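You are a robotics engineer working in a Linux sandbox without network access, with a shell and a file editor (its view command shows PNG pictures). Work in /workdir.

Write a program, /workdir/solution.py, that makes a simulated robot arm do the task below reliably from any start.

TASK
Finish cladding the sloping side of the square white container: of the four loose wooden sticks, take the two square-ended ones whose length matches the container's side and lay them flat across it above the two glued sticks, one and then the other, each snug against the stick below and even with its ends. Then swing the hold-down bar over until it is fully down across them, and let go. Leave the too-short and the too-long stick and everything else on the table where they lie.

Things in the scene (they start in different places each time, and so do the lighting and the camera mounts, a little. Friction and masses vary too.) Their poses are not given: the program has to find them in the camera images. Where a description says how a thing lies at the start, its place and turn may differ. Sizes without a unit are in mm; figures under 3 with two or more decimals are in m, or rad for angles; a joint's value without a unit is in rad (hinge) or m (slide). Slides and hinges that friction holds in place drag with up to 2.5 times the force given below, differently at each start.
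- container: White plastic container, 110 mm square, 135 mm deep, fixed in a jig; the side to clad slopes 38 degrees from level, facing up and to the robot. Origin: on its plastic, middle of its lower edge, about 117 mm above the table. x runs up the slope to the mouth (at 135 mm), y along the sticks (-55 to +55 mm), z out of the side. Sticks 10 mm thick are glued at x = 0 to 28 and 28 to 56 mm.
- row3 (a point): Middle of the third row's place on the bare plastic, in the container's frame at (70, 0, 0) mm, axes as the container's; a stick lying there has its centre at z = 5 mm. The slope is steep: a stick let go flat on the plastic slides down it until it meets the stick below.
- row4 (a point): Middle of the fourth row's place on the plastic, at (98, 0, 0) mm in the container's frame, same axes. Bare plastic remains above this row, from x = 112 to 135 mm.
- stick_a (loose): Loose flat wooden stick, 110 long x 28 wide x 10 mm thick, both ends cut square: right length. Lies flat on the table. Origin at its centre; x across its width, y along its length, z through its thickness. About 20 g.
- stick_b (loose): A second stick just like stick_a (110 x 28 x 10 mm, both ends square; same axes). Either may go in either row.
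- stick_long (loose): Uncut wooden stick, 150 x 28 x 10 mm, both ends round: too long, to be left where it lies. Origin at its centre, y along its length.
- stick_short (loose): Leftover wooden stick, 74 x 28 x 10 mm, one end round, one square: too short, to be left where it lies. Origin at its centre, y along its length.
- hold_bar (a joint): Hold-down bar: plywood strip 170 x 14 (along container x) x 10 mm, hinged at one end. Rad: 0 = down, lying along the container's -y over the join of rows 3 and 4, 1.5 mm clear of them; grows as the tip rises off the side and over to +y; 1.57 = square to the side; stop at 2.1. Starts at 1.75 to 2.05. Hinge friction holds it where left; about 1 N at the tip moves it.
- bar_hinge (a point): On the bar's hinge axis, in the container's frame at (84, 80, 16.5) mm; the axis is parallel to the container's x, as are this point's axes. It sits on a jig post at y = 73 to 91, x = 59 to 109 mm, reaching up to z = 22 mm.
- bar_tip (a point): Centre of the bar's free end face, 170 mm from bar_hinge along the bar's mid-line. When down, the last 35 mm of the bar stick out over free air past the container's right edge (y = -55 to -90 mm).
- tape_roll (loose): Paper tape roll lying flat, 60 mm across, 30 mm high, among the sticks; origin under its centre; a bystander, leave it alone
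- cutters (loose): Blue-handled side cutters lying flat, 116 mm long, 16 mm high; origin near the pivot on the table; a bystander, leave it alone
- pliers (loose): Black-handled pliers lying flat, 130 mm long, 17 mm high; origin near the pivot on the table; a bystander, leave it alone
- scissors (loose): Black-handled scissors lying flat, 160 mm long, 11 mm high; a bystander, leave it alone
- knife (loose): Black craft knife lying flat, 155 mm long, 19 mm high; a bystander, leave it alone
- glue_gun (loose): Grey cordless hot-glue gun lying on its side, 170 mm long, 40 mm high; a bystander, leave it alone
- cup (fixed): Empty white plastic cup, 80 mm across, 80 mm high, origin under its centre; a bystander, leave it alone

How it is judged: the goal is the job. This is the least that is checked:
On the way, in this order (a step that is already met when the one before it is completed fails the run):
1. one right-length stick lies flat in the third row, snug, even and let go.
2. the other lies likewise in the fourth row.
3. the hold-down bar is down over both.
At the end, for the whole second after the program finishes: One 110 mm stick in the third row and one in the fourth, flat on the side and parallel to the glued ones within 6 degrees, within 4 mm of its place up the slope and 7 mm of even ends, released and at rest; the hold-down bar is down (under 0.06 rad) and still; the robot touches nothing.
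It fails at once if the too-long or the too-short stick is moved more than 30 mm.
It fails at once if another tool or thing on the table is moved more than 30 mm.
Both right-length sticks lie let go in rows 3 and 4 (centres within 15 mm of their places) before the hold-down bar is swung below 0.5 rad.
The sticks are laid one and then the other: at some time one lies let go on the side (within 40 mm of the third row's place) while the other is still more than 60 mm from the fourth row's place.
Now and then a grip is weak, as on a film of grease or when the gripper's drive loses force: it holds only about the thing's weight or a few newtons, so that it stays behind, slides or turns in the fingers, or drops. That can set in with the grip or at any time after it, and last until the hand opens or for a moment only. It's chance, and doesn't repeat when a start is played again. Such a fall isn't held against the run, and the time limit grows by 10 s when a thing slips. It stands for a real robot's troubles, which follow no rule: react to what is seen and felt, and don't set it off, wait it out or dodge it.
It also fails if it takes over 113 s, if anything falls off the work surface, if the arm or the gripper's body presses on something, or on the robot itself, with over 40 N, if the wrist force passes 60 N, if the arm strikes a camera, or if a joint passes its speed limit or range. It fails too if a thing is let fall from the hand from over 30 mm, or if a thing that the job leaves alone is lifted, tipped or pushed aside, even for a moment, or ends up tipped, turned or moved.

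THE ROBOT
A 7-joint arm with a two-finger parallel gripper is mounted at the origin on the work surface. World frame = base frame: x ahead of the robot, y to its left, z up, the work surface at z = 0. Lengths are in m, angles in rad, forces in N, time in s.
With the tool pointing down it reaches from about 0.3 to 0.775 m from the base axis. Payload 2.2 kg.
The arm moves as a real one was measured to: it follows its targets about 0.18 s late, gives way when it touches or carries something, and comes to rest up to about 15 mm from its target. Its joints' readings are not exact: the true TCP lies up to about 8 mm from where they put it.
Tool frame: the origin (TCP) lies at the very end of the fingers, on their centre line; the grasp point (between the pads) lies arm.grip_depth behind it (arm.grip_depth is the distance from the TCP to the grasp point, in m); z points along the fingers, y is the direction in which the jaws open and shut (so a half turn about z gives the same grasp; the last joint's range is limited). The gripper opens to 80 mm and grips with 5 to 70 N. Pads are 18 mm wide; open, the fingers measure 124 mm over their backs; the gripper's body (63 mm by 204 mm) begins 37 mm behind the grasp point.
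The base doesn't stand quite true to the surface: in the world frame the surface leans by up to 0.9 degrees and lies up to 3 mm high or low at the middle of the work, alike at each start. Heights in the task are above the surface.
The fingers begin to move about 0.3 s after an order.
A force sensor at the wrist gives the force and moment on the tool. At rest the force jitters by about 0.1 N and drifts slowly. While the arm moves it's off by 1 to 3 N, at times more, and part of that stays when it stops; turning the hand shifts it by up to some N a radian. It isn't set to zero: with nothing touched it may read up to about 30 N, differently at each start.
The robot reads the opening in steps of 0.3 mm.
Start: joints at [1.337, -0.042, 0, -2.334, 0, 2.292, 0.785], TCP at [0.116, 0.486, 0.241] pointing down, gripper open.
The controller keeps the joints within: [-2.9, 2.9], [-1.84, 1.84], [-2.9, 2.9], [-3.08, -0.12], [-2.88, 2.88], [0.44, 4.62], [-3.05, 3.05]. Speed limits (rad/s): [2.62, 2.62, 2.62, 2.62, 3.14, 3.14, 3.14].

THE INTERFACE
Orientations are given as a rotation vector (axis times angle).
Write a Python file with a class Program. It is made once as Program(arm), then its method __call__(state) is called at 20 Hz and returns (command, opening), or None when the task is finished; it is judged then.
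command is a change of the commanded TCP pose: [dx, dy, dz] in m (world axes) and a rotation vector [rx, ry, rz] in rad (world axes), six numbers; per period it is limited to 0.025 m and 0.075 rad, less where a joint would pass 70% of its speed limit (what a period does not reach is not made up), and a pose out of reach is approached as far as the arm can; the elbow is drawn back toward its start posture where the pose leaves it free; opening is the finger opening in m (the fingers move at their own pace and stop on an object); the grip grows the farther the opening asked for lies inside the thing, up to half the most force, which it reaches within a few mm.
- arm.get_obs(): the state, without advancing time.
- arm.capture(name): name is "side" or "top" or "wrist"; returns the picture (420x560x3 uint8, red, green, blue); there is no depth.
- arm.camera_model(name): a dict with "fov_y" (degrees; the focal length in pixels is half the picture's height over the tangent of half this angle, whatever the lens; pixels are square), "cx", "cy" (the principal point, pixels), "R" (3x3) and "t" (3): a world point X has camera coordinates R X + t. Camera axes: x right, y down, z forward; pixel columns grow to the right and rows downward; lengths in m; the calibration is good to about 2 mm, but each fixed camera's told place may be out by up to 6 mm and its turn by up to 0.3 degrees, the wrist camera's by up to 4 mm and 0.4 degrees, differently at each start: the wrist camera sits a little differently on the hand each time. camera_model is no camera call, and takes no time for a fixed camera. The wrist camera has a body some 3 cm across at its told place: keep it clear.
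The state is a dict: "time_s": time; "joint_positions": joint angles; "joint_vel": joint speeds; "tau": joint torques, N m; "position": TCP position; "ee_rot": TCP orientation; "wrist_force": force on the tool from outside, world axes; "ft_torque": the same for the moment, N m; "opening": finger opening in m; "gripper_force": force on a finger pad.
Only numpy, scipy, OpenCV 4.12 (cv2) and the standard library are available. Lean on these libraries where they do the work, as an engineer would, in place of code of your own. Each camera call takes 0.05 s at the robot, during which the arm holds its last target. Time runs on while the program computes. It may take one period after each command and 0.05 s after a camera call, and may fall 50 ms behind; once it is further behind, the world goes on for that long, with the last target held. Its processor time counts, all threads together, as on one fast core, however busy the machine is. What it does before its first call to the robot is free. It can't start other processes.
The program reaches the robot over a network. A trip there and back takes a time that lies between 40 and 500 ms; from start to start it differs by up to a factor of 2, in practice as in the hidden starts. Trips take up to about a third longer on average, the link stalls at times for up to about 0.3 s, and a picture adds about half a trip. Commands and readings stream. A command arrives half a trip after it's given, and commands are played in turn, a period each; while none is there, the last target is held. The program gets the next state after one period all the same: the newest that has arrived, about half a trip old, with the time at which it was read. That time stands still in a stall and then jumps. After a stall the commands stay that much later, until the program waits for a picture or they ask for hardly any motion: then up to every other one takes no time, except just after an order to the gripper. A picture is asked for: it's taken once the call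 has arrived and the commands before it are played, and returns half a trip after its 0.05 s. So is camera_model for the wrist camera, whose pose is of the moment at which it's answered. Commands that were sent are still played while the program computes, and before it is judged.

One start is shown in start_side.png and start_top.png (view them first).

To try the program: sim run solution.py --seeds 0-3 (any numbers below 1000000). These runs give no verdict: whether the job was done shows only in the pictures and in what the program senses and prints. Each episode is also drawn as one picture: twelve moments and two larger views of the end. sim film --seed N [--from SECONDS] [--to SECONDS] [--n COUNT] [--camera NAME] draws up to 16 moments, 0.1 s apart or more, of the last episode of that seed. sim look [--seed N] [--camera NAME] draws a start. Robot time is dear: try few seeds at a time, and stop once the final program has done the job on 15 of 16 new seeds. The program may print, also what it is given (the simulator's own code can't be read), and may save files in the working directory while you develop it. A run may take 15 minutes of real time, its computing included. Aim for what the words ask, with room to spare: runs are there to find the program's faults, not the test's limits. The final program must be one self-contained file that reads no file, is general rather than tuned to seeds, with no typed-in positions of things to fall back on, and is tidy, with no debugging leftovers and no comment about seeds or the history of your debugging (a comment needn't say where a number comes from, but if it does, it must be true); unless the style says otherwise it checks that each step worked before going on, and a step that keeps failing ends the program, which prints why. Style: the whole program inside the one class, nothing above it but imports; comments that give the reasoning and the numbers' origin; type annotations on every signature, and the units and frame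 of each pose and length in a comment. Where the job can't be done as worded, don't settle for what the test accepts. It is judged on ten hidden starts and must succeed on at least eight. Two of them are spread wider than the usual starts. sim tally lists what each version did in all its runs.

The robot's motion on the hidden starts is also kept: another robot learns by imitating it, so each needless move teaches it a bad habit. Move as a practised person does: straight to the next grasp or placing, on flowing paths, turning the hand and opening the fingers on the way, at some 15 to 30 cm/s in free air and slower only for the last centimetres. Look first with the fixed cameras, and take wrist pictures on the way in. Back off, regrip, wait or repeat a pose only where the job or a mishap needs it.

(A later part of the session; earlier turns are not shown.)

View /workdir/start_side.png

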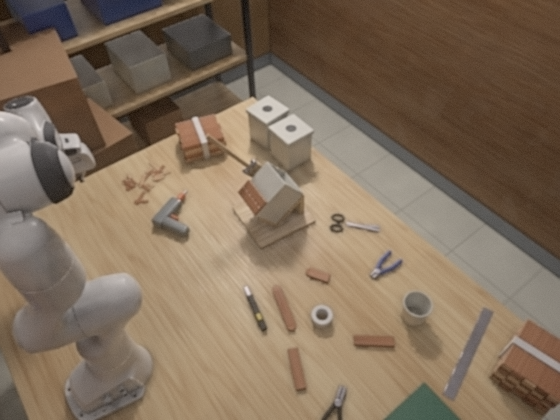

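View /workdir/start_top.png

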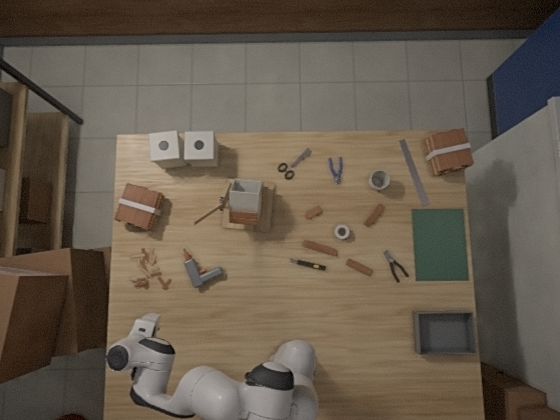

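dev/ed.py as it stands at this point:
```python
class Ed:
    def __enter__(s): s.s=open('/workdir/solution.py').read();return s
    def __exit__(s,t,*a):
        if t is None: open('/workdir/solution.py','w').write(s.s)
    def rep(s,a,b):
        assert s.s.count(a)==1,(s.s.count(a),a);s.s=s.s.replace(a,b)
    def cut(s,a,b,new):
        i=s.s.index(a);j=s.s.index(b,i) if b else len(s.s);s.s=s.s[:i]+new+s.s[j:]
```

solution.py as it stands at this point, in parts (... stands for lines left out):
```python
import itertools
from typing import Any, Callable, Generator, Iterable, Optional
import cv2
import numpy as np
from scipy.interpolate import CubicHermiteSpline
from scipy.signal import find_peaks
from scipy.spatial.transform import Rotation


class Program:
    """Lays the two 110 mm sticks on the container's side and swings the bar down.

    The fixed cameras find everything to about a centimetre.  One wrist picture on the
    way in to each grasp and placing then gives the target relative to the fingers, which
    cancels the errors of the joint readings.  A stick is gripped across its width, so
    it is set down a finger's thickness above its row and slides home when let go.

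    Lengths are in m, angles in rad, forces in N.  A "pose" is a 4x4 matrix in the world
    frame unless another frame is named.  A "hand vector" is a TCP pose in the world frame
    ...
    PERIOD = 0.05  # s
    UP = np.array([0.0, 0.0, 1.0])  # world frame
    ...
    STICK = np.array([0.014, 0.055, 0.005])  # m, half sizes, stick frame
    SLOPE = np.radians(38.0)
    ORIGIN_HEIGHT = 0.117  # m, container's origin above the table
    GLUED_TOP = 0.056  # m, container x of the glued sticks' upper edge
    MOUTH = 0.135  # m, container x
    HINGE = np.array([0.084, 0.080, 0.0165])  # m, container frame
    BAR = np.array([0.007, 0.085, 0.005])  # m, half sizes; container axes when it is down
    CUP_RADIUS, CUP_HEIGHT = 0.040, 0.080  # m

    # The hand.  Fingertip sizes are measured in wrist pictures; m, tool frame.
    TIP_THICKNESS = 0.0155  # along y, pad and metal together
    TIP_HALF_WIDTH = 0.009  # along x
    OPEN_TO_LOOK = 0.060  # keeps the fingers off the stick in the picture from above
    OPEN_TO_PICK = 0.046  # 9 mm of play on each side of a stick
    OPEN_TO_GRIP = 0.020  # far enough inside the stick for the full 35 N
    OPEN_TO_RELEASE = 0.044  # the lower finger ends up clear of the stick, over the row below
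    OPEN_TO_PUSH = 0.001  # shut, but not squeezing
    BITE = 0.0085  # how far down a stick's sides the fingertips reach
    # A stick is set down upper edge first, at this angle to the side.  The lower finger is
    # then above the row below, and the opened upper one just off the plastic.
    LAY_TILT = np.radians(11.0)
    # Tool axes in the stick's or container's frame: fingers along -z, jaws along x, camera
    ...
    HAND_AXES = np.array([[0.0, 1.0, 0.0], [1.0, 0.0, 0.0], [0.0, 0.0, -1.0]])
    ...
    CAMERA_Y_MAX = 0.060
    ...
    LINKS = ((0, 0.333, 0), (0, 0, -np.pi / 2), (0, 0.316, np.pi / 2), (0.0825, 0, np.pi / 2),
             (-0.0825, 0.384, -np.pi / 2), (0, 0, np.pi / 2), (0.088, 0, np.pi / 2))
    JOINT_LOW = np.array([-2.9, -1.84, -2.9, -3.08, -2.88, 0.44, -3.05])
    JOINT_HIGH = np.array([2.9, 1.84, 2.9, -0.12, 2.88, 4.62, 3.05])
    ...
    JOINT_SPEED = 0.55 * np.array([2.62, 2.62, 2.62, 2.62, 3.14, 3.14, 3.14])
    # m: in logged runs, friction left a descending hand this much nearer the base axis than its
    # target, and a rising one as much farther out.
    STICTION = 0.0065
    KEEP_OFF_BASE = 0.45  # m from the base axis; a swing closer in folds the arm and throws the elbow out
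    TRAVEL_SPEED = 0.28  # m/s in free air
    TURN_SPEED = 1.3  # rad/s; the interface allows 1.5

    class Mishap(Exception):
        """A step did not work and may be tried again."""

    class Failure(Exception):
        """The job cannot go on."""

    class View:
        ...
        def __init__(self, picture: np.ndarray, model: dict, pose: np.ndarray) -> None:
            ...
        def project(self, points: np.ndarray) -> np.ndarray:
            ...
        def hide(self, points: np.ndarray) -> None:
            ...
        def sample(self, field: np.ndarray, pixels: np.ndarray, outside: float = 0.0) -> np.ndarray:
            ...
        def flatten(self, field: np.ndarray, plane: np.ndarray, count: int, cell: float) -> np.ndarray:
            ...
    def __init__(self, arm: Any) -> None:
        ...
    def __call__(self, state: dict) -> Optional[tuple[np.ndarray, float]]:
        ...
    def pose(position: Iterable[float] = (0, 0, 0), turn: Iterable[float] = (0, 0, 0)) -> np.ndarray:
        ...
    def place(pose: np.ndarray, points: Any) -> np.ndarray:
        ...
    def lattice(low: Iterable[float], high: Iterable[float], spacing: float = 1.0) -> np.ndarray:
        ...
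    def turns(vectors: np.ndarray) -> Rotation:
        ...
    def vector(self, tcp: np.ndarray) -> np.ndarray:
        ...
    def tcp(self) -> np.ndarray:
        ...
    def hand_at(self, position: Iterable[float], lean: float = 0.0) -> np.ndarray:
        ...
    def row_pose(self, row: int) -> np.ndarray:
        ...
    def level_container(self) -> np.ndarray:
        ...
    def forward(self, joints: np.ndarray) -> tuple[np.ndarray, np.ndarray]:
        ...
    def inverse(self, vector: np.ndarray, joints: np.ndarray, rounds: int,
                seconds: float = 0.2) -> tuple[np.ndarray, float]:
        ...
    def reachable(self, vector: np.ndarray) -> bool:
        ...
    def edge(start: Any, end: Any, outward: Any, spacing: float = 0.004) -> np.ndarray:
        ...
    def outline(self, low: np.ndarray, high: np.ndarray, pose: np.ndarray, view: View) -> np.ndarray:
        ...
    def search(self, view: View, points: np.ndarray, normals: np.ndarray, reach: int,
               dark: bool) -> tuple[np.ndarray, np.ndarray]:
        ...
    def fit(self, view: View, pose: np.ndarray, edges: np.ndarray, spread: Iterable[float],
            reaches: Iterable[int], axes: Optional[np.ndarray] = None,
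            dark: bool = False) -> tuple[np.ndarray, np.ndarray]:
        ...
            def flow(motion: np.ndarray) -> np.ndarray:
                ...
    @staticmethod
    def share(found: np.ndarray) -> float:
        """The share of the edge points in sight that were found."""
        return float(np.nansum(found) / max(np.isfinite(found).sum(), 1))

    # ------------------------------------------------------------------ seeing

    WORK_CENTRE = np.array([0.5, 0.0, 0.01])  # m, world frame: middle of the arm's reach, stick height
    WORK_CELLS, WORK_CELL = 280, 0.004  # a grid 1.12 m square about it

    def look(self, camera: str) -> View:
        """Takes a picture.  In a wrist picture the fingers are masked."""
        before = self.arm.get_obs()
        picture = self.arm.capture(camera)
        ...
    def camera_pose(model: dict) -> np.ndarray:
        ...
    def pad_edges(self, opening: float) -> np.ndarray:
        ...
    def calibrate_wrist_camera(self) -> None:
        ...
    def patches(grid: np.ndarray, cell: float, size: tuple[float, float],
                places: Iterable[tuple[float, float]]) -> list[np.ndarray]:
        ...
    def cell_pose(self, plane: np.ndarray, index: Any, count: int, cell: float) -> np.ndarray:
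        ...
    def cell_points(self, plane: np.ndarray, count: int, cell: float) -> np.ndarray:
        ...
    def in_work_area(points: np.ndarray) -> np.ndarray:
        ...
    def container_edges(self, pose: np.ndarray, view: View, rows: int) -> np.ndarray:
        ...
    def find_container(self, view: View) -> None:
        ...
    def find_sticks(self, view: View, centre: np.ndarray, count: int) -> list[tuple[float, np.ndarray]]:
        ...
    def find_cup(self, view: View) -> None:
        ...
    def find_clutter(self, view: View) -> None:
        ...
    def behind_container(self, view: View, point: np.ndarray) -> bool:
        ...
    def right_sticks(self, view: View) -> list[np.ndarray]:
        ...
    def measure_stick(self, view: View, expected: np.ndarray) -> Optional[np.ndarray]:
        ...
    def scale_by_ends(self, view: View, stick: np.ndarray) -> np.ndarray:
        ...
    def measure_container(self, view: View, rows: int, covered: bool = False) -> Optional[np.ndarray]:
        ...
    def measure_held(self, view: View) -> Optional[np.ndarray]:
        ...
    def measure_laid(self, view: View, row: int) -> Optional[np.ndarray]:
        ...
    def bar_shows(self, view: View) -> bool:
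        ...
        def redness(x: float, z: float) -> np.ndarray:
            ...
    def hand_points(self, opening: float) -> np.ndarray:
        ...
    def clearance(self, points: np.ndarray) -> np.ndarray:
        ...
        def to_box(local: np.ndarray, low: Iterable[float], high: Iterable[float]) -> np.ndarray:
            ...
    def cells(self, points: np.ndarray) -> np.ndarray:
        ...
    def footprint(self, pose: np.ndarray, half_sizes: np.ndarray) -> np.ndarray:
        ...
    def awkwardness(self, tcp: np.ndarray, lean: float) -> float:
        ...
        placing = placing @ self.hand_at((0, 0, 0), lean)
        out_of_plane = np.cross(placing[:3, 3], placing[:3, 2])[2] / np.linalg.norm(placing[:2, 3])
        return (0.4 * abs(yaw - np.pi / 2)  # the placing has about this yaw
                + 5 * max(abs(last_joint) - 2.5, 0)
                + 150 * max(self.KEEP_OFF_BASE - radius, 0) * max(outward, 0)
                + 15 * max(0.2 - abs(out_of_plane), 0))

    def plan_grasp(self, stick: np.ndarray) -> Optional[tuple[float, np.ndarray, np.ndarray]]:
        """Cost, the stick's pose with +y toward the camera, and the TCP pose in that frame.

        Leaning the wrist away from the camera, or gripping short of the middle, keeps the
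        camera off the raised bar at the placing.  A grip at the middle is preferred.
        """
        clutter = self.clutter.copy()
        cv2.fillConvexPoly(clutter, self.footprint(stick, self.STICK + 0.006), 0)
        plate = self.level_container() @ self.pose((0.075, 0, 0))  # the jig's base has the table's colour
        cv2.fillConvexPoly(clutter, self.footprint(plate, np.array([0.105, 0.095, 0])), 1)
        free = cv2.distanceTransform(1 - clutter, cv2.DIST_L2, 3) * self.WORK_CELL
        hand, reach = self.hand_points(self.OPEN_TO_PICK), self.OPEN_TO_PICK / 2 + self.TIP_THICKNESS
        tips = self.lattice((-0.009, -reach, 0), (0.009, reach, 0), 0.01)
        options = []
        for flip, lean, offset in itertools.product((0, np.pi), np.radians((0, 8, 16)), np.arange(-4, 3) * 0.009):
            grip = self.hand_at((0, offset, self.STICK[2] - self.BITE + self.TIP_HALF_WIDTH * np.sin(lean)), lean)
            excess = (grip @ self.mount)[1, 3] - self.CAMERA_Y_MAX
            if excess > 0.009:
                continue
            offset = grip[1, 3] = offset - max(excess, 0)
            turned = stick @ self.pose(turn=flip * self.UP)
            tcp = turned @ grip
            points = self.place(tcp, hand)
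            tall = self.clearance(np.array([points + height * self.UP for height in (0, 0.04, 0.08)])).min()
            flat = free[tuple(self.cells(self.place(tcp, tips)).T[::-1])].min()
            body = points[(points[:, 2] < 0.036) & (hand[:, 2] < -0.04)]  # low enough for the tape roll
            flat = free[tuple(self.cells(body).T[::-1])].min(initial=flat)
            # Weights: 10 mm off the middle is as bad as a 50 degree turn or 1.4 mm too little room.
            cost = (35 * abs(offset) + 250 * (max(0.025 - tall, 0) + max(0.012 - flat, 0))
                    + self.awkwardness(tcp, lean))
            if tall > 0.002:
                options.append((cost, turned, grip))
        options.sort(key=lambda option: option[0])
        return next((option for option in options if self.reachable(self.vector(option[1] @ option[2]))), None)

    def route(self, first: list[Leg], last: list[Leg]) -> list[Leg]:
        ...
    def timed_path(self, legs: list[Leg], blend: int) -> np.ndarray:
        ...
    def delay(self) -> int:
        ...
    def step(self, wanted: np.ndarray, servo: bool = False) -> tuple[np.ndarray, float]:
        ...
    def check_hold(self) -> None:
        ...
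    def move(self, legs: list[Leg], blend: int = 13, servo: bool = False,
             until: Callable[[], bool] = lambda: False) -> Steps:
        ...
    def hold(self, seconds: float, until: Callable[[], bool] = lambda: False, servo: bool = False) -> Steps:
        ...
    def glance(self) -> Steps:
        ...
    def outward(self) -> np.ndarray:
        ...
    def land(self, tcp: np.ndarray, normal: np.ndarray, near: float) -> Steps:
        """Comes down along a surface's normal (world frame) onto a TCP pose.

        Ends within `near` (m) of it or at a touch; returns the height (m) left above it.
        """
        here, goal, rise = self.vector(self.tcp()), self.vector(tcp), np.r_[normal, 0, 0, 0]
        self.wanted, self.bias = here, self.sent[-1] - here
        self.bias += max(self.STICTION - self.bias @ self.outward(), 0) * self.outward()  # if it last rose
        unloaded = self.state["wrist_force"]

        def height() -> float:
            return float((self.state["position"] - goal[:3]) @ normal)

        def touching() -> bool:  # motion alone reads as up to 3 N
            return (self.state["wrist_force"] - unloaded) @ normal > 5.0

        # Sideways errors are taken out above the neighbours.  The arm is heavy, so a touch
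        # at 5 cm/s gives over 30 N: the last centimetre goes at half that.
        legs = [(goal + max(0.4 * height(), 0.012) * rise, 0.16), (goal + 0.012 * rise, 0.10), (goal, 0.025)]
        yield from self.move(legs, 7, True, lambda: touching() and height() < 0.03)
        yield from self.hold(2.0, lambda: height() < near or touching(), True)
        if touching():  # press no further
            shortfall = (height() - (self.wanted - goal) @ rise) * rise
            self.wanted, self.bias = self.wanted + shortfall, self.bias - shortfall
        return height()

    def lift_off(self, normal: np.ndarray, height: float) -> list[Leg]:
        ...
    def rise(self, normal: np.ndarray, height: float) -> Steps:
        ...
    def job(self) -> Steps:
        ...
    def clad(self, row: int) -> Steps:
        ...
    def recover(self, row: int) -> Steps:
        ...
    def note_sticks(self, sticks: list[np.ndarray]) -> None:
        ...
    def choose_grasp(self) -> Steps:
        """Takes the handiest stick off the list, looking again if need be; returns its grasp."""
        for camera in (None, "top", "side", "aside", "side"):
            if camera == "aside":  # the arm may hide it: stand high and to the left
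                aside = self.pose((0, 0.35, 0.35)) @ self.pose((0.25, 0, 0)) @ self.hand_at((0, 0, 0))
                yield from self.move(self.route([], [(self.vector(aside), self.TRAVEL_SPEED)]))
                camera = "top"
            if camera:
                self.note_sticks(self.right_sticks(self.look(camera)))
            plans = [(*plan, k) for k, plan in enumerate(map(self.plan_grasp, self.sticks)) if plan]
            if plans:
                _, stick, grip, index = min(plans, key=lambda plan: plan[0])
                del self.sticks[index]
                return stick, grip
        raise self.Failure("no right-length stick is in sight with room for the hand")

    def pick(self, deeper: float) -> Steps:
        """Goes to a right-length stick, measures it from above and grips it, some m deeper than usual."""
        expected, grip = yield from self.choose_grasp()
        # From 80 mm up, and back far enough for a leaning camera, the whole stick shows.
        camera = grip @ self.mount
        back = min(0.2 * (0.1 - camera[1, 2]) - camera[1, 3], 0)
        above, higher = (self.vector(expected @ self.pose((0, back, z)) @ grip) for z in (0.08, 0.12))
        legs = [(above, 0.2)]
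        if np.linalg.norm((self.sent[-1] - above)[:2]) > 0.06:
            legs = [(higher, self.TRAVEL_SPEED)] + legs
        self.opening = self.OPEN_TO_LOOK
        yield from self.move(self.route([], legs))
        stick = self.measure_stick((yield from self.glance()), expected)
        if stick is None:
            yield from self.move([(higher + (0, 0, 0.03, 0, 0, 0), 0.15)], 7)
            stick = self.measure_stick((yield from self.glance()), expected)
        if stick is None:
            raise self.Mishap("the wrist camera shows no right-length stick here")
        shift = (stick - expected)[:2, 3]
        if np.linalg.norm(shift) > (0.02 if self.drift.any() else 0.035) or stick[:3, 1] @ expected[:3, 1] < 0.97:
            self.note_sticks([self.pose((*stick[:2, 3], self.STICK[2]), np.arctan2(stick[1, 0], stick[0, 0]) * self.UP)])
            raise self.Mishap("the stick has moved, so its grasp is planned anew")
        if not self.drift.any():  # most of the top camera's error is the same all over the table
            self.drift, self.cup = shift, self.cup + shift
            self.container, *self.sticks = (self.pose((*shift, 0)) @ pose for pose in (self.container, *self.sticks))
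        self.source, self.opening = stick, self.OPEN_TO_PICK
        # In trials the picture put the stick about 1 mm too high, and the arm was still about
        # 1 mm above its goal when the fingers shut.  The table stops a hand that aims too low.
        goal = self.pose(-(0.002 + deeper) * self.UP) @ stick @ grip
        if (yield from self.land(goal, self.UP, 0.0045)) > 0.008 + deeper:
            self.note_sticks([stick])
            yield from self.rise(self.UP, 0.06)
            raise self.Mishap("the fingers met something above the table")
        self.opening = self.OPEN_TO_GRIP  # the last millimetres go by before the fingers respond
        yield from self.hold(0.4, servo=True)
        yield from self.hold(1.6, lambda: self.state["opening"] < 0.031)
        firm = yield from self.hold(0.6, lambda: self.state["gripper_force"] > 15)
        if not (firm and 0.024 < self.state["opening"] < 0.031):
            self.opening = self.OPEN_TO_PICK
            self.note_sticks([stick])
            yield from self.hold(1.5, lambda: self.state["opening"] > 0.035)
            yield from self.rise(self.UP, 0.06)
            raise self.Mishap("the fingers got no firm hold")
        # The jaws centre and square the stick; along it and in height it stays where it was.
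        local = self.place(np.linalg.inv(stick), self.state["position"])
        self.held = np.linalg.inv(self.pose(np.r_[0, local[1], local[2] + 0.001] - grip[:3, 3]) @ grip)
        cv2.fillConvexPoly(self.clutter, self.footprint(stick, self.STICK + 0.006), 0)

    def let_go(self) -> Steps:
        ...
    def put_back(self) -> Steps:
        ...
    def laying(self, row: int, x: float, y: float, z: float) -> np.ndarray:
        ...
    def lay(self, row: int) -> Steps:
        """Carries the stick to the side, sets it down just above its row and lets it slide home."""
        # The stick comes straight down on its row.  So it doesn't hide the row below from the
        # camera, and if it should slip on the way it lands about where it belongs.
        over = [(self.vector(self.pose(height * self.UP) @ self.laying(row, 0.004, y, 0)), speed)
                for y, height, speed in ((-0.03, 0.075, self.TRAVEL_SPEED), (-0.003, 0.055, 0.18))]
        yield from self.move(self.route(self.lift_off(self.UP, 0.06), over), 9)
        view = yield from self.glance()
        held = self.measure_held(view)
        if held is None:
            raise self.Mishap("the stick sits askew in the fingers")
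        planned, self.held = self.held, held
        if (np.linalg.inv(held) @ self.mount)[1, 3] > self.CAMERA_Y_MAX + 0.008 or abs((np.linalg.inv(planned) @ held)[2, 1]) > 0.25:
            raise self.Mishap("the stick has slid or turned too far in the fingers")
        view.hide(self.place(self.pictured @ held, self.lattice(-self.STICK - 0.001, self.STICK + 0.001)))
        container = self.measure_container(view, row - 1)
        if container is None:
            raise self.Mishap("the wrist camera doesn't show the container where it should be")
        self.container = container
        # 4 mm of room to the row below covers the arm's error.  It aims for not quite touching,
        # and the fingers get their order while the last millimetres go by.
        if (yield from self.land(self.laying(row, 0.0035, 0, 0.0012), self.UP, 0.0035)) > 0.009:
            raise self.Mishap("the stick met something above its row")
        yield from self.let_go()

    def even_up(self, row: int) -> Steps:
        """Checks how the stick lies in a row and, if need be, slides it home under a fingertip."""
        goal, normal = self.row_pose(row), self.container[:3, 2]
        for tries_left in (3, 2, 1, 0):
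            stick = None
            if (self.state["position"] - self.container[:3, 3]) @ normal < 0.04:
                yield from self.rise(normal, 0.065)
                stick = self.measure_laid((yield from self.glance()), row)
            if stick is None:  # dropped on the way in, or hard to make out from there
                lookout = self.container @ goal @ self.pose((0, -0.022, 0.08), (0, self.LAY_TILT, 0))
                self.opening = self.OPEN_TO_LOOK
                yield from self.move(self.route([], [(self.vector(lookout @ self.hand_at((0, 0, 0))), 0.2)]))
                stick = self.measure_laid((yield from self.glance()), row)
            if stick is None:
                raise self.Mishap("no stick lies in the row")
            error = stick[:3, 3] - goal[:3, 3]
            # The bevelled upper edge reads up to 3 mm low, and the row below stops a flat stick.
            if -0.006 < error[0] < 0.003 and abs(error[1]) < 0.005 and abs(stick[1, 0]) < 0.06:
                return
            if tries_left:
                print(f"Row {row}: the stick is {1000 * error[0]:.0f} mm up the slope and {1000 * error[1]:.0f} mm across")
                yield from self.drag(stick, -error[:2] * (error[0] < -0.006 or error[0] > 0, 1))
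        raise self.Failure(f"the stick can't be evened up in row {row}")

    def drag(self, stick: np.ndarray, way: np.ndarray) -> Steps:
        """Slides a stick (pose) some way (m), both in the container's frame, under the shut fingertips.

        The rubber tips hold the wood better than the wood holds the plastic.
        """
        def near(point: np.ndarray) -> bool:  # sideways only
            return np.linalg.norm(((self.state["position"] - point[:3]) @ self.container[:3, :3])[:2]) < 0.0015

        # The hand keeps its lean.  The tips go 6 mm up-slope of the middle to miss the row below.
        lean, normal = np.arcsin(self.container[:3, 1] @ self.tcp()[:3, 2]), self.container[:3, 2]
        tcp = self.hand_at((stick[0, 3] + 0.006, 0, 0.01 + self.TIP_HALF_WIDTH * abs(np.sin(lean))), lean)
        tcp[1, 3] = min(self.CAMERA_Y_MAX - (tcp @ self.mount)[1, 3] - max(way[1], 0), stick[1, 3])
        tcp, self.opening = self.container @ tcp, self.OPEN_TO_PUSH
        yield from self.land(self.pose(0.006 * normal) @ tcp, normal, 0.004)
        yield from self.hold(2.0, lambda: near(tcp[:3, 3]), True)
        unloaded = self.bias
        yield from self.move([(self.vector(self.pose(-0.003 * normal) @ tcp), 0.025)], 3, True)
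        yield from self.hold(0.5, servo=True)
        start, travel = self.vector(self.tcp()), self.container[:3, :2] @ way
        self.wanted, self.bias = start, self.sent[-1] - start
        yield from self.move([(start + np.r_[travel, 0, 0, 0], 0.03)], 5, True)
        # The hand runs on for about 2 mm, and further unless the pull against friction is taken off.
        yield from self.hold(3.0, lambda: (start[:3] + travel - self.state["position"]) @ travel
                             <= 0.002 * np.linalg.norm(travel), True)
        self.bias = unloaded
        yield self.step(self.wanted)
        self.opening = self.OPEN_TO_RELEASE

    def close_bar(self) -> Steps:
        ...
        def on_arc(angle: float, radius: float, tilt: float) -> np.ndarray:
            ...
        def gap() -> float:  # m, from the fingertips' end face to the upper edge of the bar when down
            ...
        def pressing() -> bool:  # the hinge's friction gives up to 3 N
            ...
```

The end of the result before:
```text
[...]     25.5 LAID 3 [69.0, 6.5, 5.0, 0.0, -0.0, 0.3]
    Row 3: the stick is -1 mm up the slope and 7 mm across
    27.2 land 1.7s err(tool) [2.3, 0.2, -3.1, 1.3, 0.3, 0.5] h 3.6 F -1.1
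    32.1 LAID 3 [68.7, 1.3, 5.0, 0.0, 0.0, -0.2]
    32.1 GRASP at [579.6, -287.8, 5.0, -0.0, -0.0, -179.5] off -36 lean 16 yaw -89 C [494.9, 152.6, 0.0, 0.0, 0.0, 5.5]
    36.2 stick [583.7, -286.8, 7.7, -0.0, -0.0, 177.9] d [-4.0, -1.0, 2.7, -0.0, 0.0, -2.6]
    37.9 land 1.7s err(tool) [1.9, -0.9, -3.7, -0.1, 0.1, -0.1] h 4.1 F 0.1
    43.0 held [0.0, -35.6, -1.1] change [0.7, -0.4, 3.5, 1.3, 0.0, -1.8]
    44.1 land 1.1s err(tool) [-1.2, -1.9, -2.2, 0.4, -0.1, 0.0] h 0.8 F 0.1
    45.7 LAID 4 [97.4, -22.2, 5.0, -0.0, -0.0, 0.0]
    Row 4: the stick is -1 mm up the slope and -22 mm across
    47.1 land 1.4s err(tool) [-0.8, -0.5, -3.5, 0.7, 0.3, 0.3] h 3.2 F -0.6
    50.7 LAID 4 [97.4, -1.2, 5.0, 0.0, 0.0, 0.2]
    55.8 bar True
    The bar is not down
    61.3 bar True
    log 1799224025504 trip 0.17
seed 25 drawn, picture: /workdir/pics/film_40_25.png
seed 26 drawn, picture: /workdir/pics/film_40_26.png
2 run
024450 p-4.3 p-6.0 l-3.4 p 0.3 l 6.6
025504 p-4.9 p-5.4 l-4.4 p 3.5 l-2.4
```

```bash
cd /workdir && cat > dev/e9.py <<'E'
import sys; sys.path.insert(0,'dev')
from ed import Ed
with Ed() as e:
    e.cut('    The fixed cameras find','    Lengths are in m','''    The top camera finds everything to about a centimetre.  One wrist picture on the way in
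    to each grasp and placing then gives the target relative to the fingers, which cancels
    the errors of the joint readings.  A stick is gripped across its width and brought down
    tilted, so that the lower finger is over the row below and not between the two.  Let go,
    it settles flat and slides the last few millimetres home, clear of the fingers.

''')
    e.rep('''    OPEN_TO_PICK = 0.046  # 9 mm of play on each side of a stick
''','''    OPEN_TO_PICK = 0.046  # 9 mm of play on each side of a stick; more where there is room
''')
    e.rep('OPEN_TO_RELEASE = 0.044','OPEN_TO_RELEASE = 0.046')
    e.cut('    WORK_CENTRE = np.array','    def look(','')
    e.rep('''    class Mishap(''','''    # The search grid, 1.12 m square: centred in the arm's reach at a stick's height; m, world frame.
    WORK_CENTRE = np.array([0.5, 0.0, 0.01])
    WORK_CELLS, WORK_CELL = 280, 0.004

    class Mishap(''')
    e.rep('''    def plan_grasp(self, stick: np.ndarray) -> Optional[tuple[float, np.ndarray, np.ndarray]]:
        """Cost, the stick's pose with +y toward the camera, and the TCP pose in that frame.
''','''    def plan_grasp(self, stick: np.ndarray) -> Optional[tuple[float, np.ndarray, np.ndarray, float]]:
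        """Cost, the stick's pose with +y toward the camera, the TCP pose in that frame, and the opening (m).
''')
    e.rep('''                options.append((cost, turned, grip))''','''                options.append((cost, turned, grip, self.OPEN_TO_PICK + 2 * np.clip(flat - 0.012, 0, 0.004)))''')
    e.rep('''                _, stick, grip, index = min(plans, key=lambda plan: plan[0])
                del self.sticks[index]
                return stick, grip
''','''                _, stick, grip, opening, index = min(plans, key=lambda plan: plan[0])
                del self.sticks[index]
                return stick, grip, opening
''')
    e.rep("expected, grip = yield from self.choose_grasp()","expected, grip, opening = yield from self.choose_grasp()")
    e.rep("self.source, self.opening = stick, self.OPEN_TO_PICK","self.source, self.opening = stick, opening")
    e.rep('''        def touching() -> bool:''','''        def arrived() -> bool:
            sideways = np.linalg.norm(np.cross(self.state["position"] - goal[:3], normal))
            return height() < near and sideways < 0.0035

        def touching() -> bool:''')
    e.rep("lambda: height() < near or touching(), True)","lambda: arrived() or touching(), True)")
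    e.rep("self.laying(row, 0.0035, 0, 0.0012)","self.laying(row, 0.004, 0, 0.0012)")
    e.rep("# The bevelled upper edge reads up to 3 mm low, and the row below stops a flat stick.","# The picture puts a snug stick up to 3 mm low; the row below stops it anyway.")
    e.rep("The rubber tips hold","The pads hold")
E
python dev/e9.py; awk 'length>110{print NR": "length": "$0}' solution.py; wc -l solution.py; sed -n '/the job$/,$p' solution.py
```

```text
139: 112:         self.drift = np.zeros(2)  # m, world xy: where the hand finds things less where the top camera puts them
267: 114:         for (i, j), (si, sj) in itertools.product(((0, 1), (0, 2), (1, 2)), itertools.product((-1, 1), repeat=2)):
273: 122:                 edges.append(self.edge(start, end, outward, 0.005 if j == 1 else np.ptp([start, end], axis=0).max() / 20))
288: 113:             slope = (rgb[..., 0] * change[..., 1] - rgb[..., 1] * change[..., 0]) / (mean[..., 0] * mean[..., 1])
350: 119:             return self.View(picture, model, self.pose((*self.drift * (camera == "top"), 0)) @ self.camera_pose(model))
353: 121:         joints = CubicHermiteSpline(times, *([before[key], self.state[key]] for key in ("joint_positions", "joint_vel")))
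390: 111:         fits = [self.fit(view, self.pictured @ self.pose((dx, dy, 0)), edges, spread, (10, 5, 3, 2), dark=True)
439: 116:             score = (np.min(terms, 0) + np.mean(terms, 0)) * self.in_work_area(self.cell_points(plane, count, cell))
457: 129:             inside = self.patches(grid, cell, (0.009, 0.021), itertools.product((-0.006, 0.006), (-0.036, -0.012, 0.012, 0.036)))
460: 113:             for index in np.argwhere((score > 0.03) & (score == cv2.dilate(score, np.ones((15, 15), np.uint8)))):
470: 116:             stick, _ = self.fit(view, guess, edges[edges[:, 7] == 0], (0.004, 0.004, 1e-4, 1e-4, 1e-4, 0.1), (3, 2))
515: 113:         guesses = sorted((pose for _, pose in sticks), key=lambda pose: np.linalg.norm((pose - expected)[:3, 3]))
536: 117:             strip = np.array([[(x, side * y, self.STICK[2]) for y in along] for x in np.linspace(-0.009, 0.009, 13)])
549: 122:             edges = edges[(edges[:, 0] < self.GLUED_TOP - 0.002) | (edges[:, 0] > 2 * self.STICK[0] * (rows + 1) + 0.003)]
577: 122:             stick, found = self.fit(view, stick, upper, (0.01, 1e-4, 1e-4, 1e-4, 1e-4, 0.1), (16, 8, 4, 2), stick[:3, :3])
586: 116:             stick, at_end = self.fit(view, stick, end, (1e-4, 0.003, 1e-4, 1e-4, 1e-4, 1e-4), (5, 2), stick[:3, :3])
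588: 113:             if stick[0, 3] > self.row_pose(row)[0, 3] - 0.022 and self.share(at_end) > 0.4:  # else the row below
630: 117:                      to_box(bar, (-0.007, -0.17, -0.005), (0.007, 0, 0.005)) - 0.15 * np.clip(-bar[..., 1], 0, 0.17),
639: 114:         index = (points[..., :2] - self.WORK_CENTRE[:2] - self.drift) / self.WORK_CELL + (self.WORK_CELLS - 1) / 2
675: 114:         for flip, lean, offset in itertools.product((0, np.pi), np.radians((0, 8, 16)), np.arange(-4, 3) * 0.009):
676: 114:             grip = self.hand_at((0, offset, self.STICK[2] - self.BITE + self.TIP_HALF_WIDTH * np.sin(lean)), lean)
694: 111:         return next((option for option in options if self.reachable(self.vector(option[1] @ option[2]))), None)
710: 117:             least = np.min([radius[k] + 0.5 * np.linalg.norm(path[:, :2] - path[k, :2], axis=1) for k in (0, -1)], 0)
712: 116:             gaps = self.clearance(path[:, None, :3] + hand @ self.turns(path).as_matrix().transpose(0, 2, 1)).min(1)
714: 114:             ends = np.min([gaps[k] + 0.1 * np.linalg.norm(path[:, :3] - path[k, :3], axis=1) for k in (0, -1)], 0)
729: 120:             time = max(np.linalg.norm((goal - start)[:3]) / speed, np.linalg.norm((goal - start)[3:]) / self.TURN_SPEED)
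734: 115:                 times.append(times[-1] + max(time / pieces, (abs(joints - before) / self.JOINT_SPEED).max(), 1e-4))
955: 114:         if np.linalg.norm(shift) > (0.02 if self.drift.any() else 0.035) or stick[:3, 1] @ expected[:3, 1] < 0.97:
956: 121:             self.note_sticks([self.pose((*stick[:2, 3], self.STICK[2]), np.arctan2(stick[1, 0], stick[0, 0]) * self.UP)])
960: 117:             self.container, *self.sticks = (self.pose((*shift, 0)) @ pose for pose in (self.container, *self.sticks))
995: 125:         yield from self.move(self.route([(away, 0.15)], [(above + (0, 0, 0.05, 0, 0, 0), self.TRAVEL_SPEED), (above, 0.15)]))
1026: 133:         if (np.linalg.inv(held) @ self.mount)[1, 3] > self.CAMERA_Y_MAX + 0.008 or abs((np.linalg.inv(planned) @ held)[2, 1]) > 0.25:
1059: 123:                 print(f"Row {row}: the stick is {1000 * error[0]:.0f} mm up the slope and {1000 * error[1]:.0f} mm across")
1069: 111:             return np.linalg.norm(((self.state["position"] - point[:3]) @ self.container[:3, :3])[:2]) < 0.0015
1100: 134:             return float((self.place(self.container, self.HINGE + self.BAR * (1, 0, 1)) - self.state["position"]) @ self.tcp()[:3, 2])
1119: 121:             legs = [(via, self.TRAVEL_SPEED) for via in lead_in + [on_arc(a, clear, tilt) for a in (1.35, 1.75, behind)]]
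1121: 124:             legs += [(on_arc(0.06, push, tilt), 0.12), (on_arc(-0.05, push, tilt), 0.04), (on_arc(-0.2, push, tilt), 0.012)]
1129 solution.py
    # ------------------------------------------------------------------ the job

    def job(self) -> Steps:
        """Look, clad both rows, close the bar."""
        self.home = self.state["joint_positions"]
        self.flange = np.linalg.inv(self.forward(self.home)[0]) @ self.tcp()
        self.wanted = self.vector(self.tcp())
        self.sent = [self.wanted]
        self.calibrate_wrist_camera()
        top = self.look("top")
        self.find_container(top)
        self.find_cup(top)
        self.find_clutter(top)
        self.sticks = self.right_sticks(top)
        for row in (3, 4):
            yield from self.clad(row)
        yield from self.close_bar()

    def clad(self, row: int) -> Steps:
        """Gets a stick into a row, starting over after a mishap."""
        for attempt in range(6):
            try:
                yield from self.pick(0.0007 * attempt)
                yield from self.lay(row)
                yield from self.even_up(row)
                return
            except self.Mishap as reason:
                print(f"Row {row}: {reason}")
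            if (yield from self.recover(row)):
                return
        raise self.Failure(f"six tries did not get a stick into row {row}")

    def recover(self, row: int) -> Steps:
        """Frees the hand and finds the stick again; returns whether it has fallen into its row."""
        try:
            if self.held is not None:
                yield from self.put_back()
        except self.Mishap as reason:
            print(f"Row {row}: {reason}")
        lost, self.lost, known = self.lost, None, len(self.sticks)
        if lost is None:
            return False
        if np.linalg.norm((lost - self.source)[:3, 3]) < 0.06:  # it stayed behind
            self.note_sticks([self.source])
            return False
        for camera in ("side", "top"):
            self.note_sticks(self.right_sticks(self.look(camera)))
            if len(self.sticks) > known:
                return False
        if np.linalg.norm((lost - self.container @ self.row_pose(row))[:2, 3]) > 0.15:
            return False
        try:
            yield from self.even_up(row)
            return True
        except self.Mishap as reason:
            print(f"Row {row}: {reason}")
            return False

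    def note_sticks(self, sticks: list[np.ndarray]) -> None:
        """Adds those of some stick poses that are not listed yet."""
        for stick in sticks:
            if all(np.linalg.norm((stick - other)[:2, 3]) > 0.03 for other in self.sticks):
                self.sticks.append(stick)

    def choose_grasp(self) -> Steps:
        """Takes the handiest stick off the list, looking again if need be; returns its grasp."""
        for camera in (None, "top", "side", "aside", "side"):
            if camera == "aside":  # the arm may hide it: stand high and to the left
                aside = self.pose((0, 0.35, 0.35)) @ self.pose((0.25, 0, 0)) @ self.hand_at((0, 0, 0))
                yield from self.move(self.route([], [(self.vector(aside), self.TRAVEL_SPEED)]))
                camera = "top"
            if camera:
                self.note_sticks(self.right_sticks(self.look(camera)))
            plans = [(*plan, k) for k, plan in enumerate(map(self.plan_grasp, self.sticks)) if plan]
            if plans:
                _, stick, grip, opening, index = min(plans, key=lambda plan: plan[0])
                del self.sticks[index]
                return stick, grip, opening
        raise self.Failure("no right-length stick is in sight with room for the hand")

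    def pick(self, deeper: float) -> Steps:
        """Goes to a right-length stick, measures it from above and grips it, some m deeper than usual."""
        expected, grip, opening = yield from self.choose_grasp()
        # From 80 mm up, and back far enough for a leaning camera, the whole stick shows.
        camera = grip @ self.mount
        back = min(0.2 * (0.1 - camera[1, 2]) - camera[1, 3], 0)
        above, higher = (self.vector(expected @ self.pose((0, back, z)) @ grip) for z in (0.08, 0.12))
        legs = [(above, 0.2)]
        if np.linalg.norm((self.sent[-1] - above)[:2]) > 0.06:
            legs = [(higher, self.TRAVEL_SPEED)] + legs
        self.opening = self.OPEN_TO_LOOK
        yield from self.move(self.route([], legs))
        stick = self.measure_stick((yield from self.glance()), expected)
        if stick is None:
            yield from self.move([(higher + (0, 0, 0.03, 0, 0, 0), 0.15)], 7)
            stick = self.measure_stick((yield from self.glance()), expected)
        if stick is None:
            raise self.Mishap("the wrist camera shows no right-length stick here")
        shift = (stick - expected)[:2, 3]
        if np.linalg.norm(shift) > (0.02 if self.drift.any() else 0.035) or stick[:3, 1] @ expected[:3, 1] < 0.97:
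            self.note_sticks([self.pose((*stick[:2, 3], self.STICK[2]), np.arctan2(stick[1, 0], stick[0, 0]) * self.UP)])
            raise self.Mishap("the stick has moved, so its grasp is planned anew")
        if not self.drift.any():  # most of the top camera's error is the same all over the table
            self.drift, self.cup = shift, self.cup + shift
            self.container, *self.sticks = (self.pose((*shift, 0)) @ pose for pose in (self.container, *self.sticks))
        self.source, self.opening = stick, opening
        # In trials the picture put the stick about 1 mm too high, and the arm was still about
        # 1 mm above its goal when the fingers shut.  The table stops a hand that aims too low.
        goal = self.pose(-(0.002 + deeper) * self.UP) @ stick @ grip
        if (yield from self.land(goal, self.UP, 0.0045)) > 0.008 + deeper:
            self.note_sticks([stick])
            yield from self.rise(self.UP, 0.06)
            raise self.Mishap("the fingers met something above the table")
        self.opening = self.OPEN_TO_GRIP  # the last millimetres go by before the fingers respond
        yield from self.hold(0.4, servo=True)
        yield from self.hold(1.6, lambda: self.state["opening"] < 0.031)
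        firm = yield from self.hold(0.6, lambda: self.state["gripper_force"] > 15)
        if not (firm and 0.024 < self.state["opening"] < 0.031):
            self.opening = self.OPEN_TO_PICK
            self.note_sticks([stick])
            yield from self.hold(1.5, lambda: self.state["opening"] > 0.035)
            yield from self.rise(self.UP, 0.06)
            raise self.Mishap("the fingers got no firm hold")
        # The jaws centre and square the stick; along it and in height it stays where it was.
        local = self.place(np.linalg.inv(stick), self.state["position"])
        self.held = np.linalg.inv(self.pose(np.r_[0, local[1], local[2] + 0.001] - grip[:3, 3]) @ grip)
        cv2.fillConvexPoly(self.clutter, self.footprint(stick, self.STICK + 0.006), 0)

    def let_go(self) -> Steps:
        """Opens the fingers just enough and waits until they do."""
        self.held, self.opening = None, self.OPEN_TO_RELEASE
        if not (yield from self.hold(2.0, lambda: self.state["opening"] > 0.0285, True)):
            raise self.Failure("the fingers don't open")

    def put_back(self) -> Steps:
        """Returns a badly held stick to its place on the table, which levels it."""
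        tcp = self.source @ np.linalg.inv(self.held)
        above = self.vector(self.pose(0.07 * self.UP) @ tcp)
        away = self.sent[-1] + np.r_[0.03 * self.container[:3, 2], 0, 0, 0]
        yield from self.move(self.route([(away, 0.15)], [(above + (0, 0, 0.05, 0, 0, 0), self.TRAVEL_SPEED), (above, 0.15)]))
        yield from self.glance()
        yield from self.land(tcp, self.UP, 0.003)
        yield from self.let_go()
        self.note_sticks([self.source])
        yield from self.rise(self.UP, 0.06)

    def laying(self, row: int, x: float, y: float, z: float) -> np.ndarray:
        """TCP pose that holds the stick tilted over a row, offset by some m along the container's axes.

        At no offset the stick touches the row below, and it or the lower finger just touches down.
        """
        stick = self.row_pose(row) @ self.pose(turn=(0, self.LAY_TILT, 0))
        tcp = stick @ np.linalg.inv(self.held)
        tip = [(side * self.TIP_HALF_WIDTH, -self.STICK[0], 0) for side in (-1, 1)]
        lowest = min(self.place(stick, self.lattice(-self.STICK, self.STICK))[:, 2].min(),
                     self.place(tcp, tip)[:, 2].min() - 2 * self.STICK[2])
        return self.container @ self.pose((x, y, z - lowest)) @ tcp

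    def lay(self, row: int) -> Steps:
        """Carries the stick to the side, sets it down just above its row and lets it slide home."""
        # The stick comes straight down on its row.  So it doesn't hide the row below from the
        # camera, and if it should slip on the way it lands about where it belongs.
        over = [(self.vector(self.pose(height * self.UP) @ self.laying(row, 0.004, y, 0)), speed)
                for y, height, speed in ((-0.03, 0.075, self.TRAVEL_SPEED), (-0.003, 0.055, 0.18))]
        yield from self.move(self.route(self.lift_off(self.UP, 0.06), over), 9)
        view = yield from self.glance()
        held = self.measure_held(view)
        if held is None:
            raise self.Mishap("the stick sits askew in the fingers")
        planned, self.held = self.held, held
        if (np.linalg.inv(held) @ self.mount)[1, 3] > self.CAMERA_Y_MAX + 0.008 or abs((np.linalg.inv(planned) @ held)[2, 1]) > 0.25:
            raise self.Mishap("the stick has slid or turned too far in the fingers")
        view.hide(self.place(self.pictured @ held, self.lattice(-self.STICK - 0.001, self.STICK + 0.001)))
        container = self.measure_container(view, row - 1)
        if container is None:
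            raise self.Mishap("the wrist camera doesn't show the container where it should be")
        self.container = container
        # 4 mm of room to the row below covers the arm's error.  It aims for not quite touching,
        # and the fingers get their order while the last millimetres go by.
        if (yield from self.land(self.laying(row, 0.004, 0, 0.0012), self.UP, 0.0035)) > 0.009:
            raise self.Mishap("the stick met something above its row")
        yield from self.let_go()

    def even_up(self, row: int) -> Steps:
        """Checks how the stick lies in a row and, if need be, slides it home under a fingertip."""
        goal, normal = self.row_pose(row), self.container[:3, 2]
        for tries_left in (3, 2, 1, 0):
            stick = None
            if (self.state["position"] - self.container[:3, 3]) @ normal < 0.04:
                yield from self.rise(normal, 0.065)
                stick = self.measure_laid((yield from self.glance()), row)
            if stick is None:  # dropped on the way in, or hard to make out from there
                lookout = self.container @ goal @ self.pose((0, -0.022, 0.08), (0, self.LAY_TILT, 0))
                self.opening = self.OPEN_TO_LOOK
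                yield from self.move(self.route([], [(self.vector(lookout @ self.hand_at((0, 0, 0))), 0.2)]))
                stick = self.measure_laid((yield from self.glance()), row)
            if stick is None:
                raise self.Mishap("no stick lies in the row")
            error = stick[:3, 3] - goal[:3, 3]
            # The picture puts a snug stick up to 3 mm low; the row below stops it anyway.
            if -0.006 < error[0] < 0.003 and abs(error[1]) < 0.005 and abs(stick[1, 0]) < 0.06:
                return
            if tries_left:
                print(f"Row {row}: the stick is {1000 * error[0]:.0f} mm up the slope and {1000 * error[1]:.0f} mm across")
                yield from self.drag(stick, -error[:2] * (error[0] < -0.006 or error[0] > 0, 1))
        raise self.Failure(f"the stick can't be evened up in row {row}")

    def drag(self, stick: np.ndarray, way: np.ndarray) -> Steps:
        """Slides a stick (pose) some way (m), both in the container's frame, under the shut fingertips.

        The pads hold the wood better than the wood holds the plastic.
        """
        def near(point: np.ndarray) -> bool:  # sideways only
            return np.linalg.norm(((self.state["position"] - point[:3]) @ self.container[:3, :3])[:2]) < 0.0015

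        # The hand keeps its lean.  The tips go 6 mm up-slope of the middle to miss the row below.
        lean, normal = np.arcsin(self.container[:3, 1] @ self.tcp()[:3, 2]), self.container[:3, 2]
        tcp = self.hand_at((stick[0, 3] + 0.006, 0, 0.01 + self.TIP_HALF_WIDTH * abs(np.sin(lean))), lean)
        tcp[1, 3] = min(self.CAMERA_Y_MAX - (tcp @ self.mount)[1, 3] - max(way[1], 0), stick[1, 3])
        tcp, self.opening = self.container @ tcp, self.OPEN_TO_PUSH
        yield from self.land(self.pose(0.006 * normal) @ tcp, normal, 0.004)
        yield from self.hold(2.0, lambda: near(tcp[:3, 3]), True)
        unloaded = self.bias
        yield from self.move([(self.vector(self.pose(-0.003 * normal) @ tcp), 0.025)], 3, True)
        yield from self.hold(0.5, servo=True)
        start, travel = self.vector(self.tcp()), self.container[:3, :2] @ way
        self.wanted, self.bias = start, self.sent[-1] - start
        yield from self.move([(start + np.r_[travel, 0, 0, 0], 0.03)], 5, True)
        # The hand runs on for about 2 mm, and further unless the pull against friction is taken off.
        yield from self.hold(3.0, lambda: (start[:3] + travel - self.state["position"]) @ travel
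                             <= 0.002 * np.linalg.norm(travel), True)
        self.bias = unloaded
        yield self.step(self.wanted)
        self.opening = self.OPEN_TO_RELEASE

    def close_bar(self) -> Steps:
        """Sets the shut fingers behind the bar's tip and pushes it round to its stop."""
        def on_arc(angle: float, radius: float, tilt: float) -> np.ndarray:
            # Hand vector, tilted toward upright, whose fingertips' leading edge is on the bar's back.
            edge = self.place(self.pose(self.HINGE, (-angle, 0, 0)), (0, -radius, self.BAR[2]))
            tcp = self.pose(edge + (-0.002, self.TIP_HALF_WIDTH, self.BAR[0] * np.tan(tilt)), (0, tilt, 0))
            return self.vector(self.container @ tcp @ self.hand_at((0, 0, 0)))

        def gap() -> float:  # m, from the fingertips' end face to the upper edge of the bar when down
            return float((self.place(self.container, self.HINGE + self.BAR * (1, 0, 1)) - self.state["position"]) @ self.tcp()[:3, 2])

        def pressing() -> bool:  # the hinge's friction gives up to 3 N
            load = self.state["wrist_force"] @ normal
            if gap() > 0.08 or not unloaded:
                unloaded.append(load)
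                return False
            return load - np.median(unloaded[-20:]) > (5.0 if gap() < 0.005 else 12.0)

        # The fingers push 24 mm short of the tip and pass 35 mm beyond it.  The bar leans at
        # most 2.1 rad.  A nearly upright hand keeps the wrist bent; far out it needs more reach.
        push, clear, behind, normal = 0.146, 0.205, 2.2, self.container[:3, 2]
        tilt = next((tilt for tilt in (0.5, 0.3) if self.reachable(on_arc(behind, clear, tilt))), 0.1)
        first = (self.sent[-1] + on_arc(1.35, clear, tilt)) / 2
        first[:3] = self.place(self.container, (self.HINGE[0] + 0.01, -0.005, 0.15))
        lead_in = [first]
        self.opening = self.OPEN_TO_PUSH
        for _ in range(3):
            unloaded: list[float] = []
            legs = [(via, self.TRAVEL_SPEED) for via in lead_in + [on_arc(a, clear, tilt) for a in (1.35, 1.75, behind)]]
            legs += [(on_arc(angle, push, tilt), 0.2) for angle in np.linspace(behind, 0.3, 13)]
            legs += [(on_arc(0.06, push, tilt), 0.12), (on_arc(-0.05, push, tilt), 0.04), (on_arc(-0.2, push, tilt), 0.012)]
            yield from self.move(legs, 9, until=pressing)
            down = (yield from self.hold(0.6, pressing)) and gap() < 0.005
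            yield from self.rise(normal, 0.06)
            if self.bar_shows((yield from self.glance())) and down:
                return
            print("The bar is not down")
            lead_in = [on_arc(angle, clear, tilt) for angle in (0.4, 0.9)]
        raise self.Failure("the bar doesn't go down")
```

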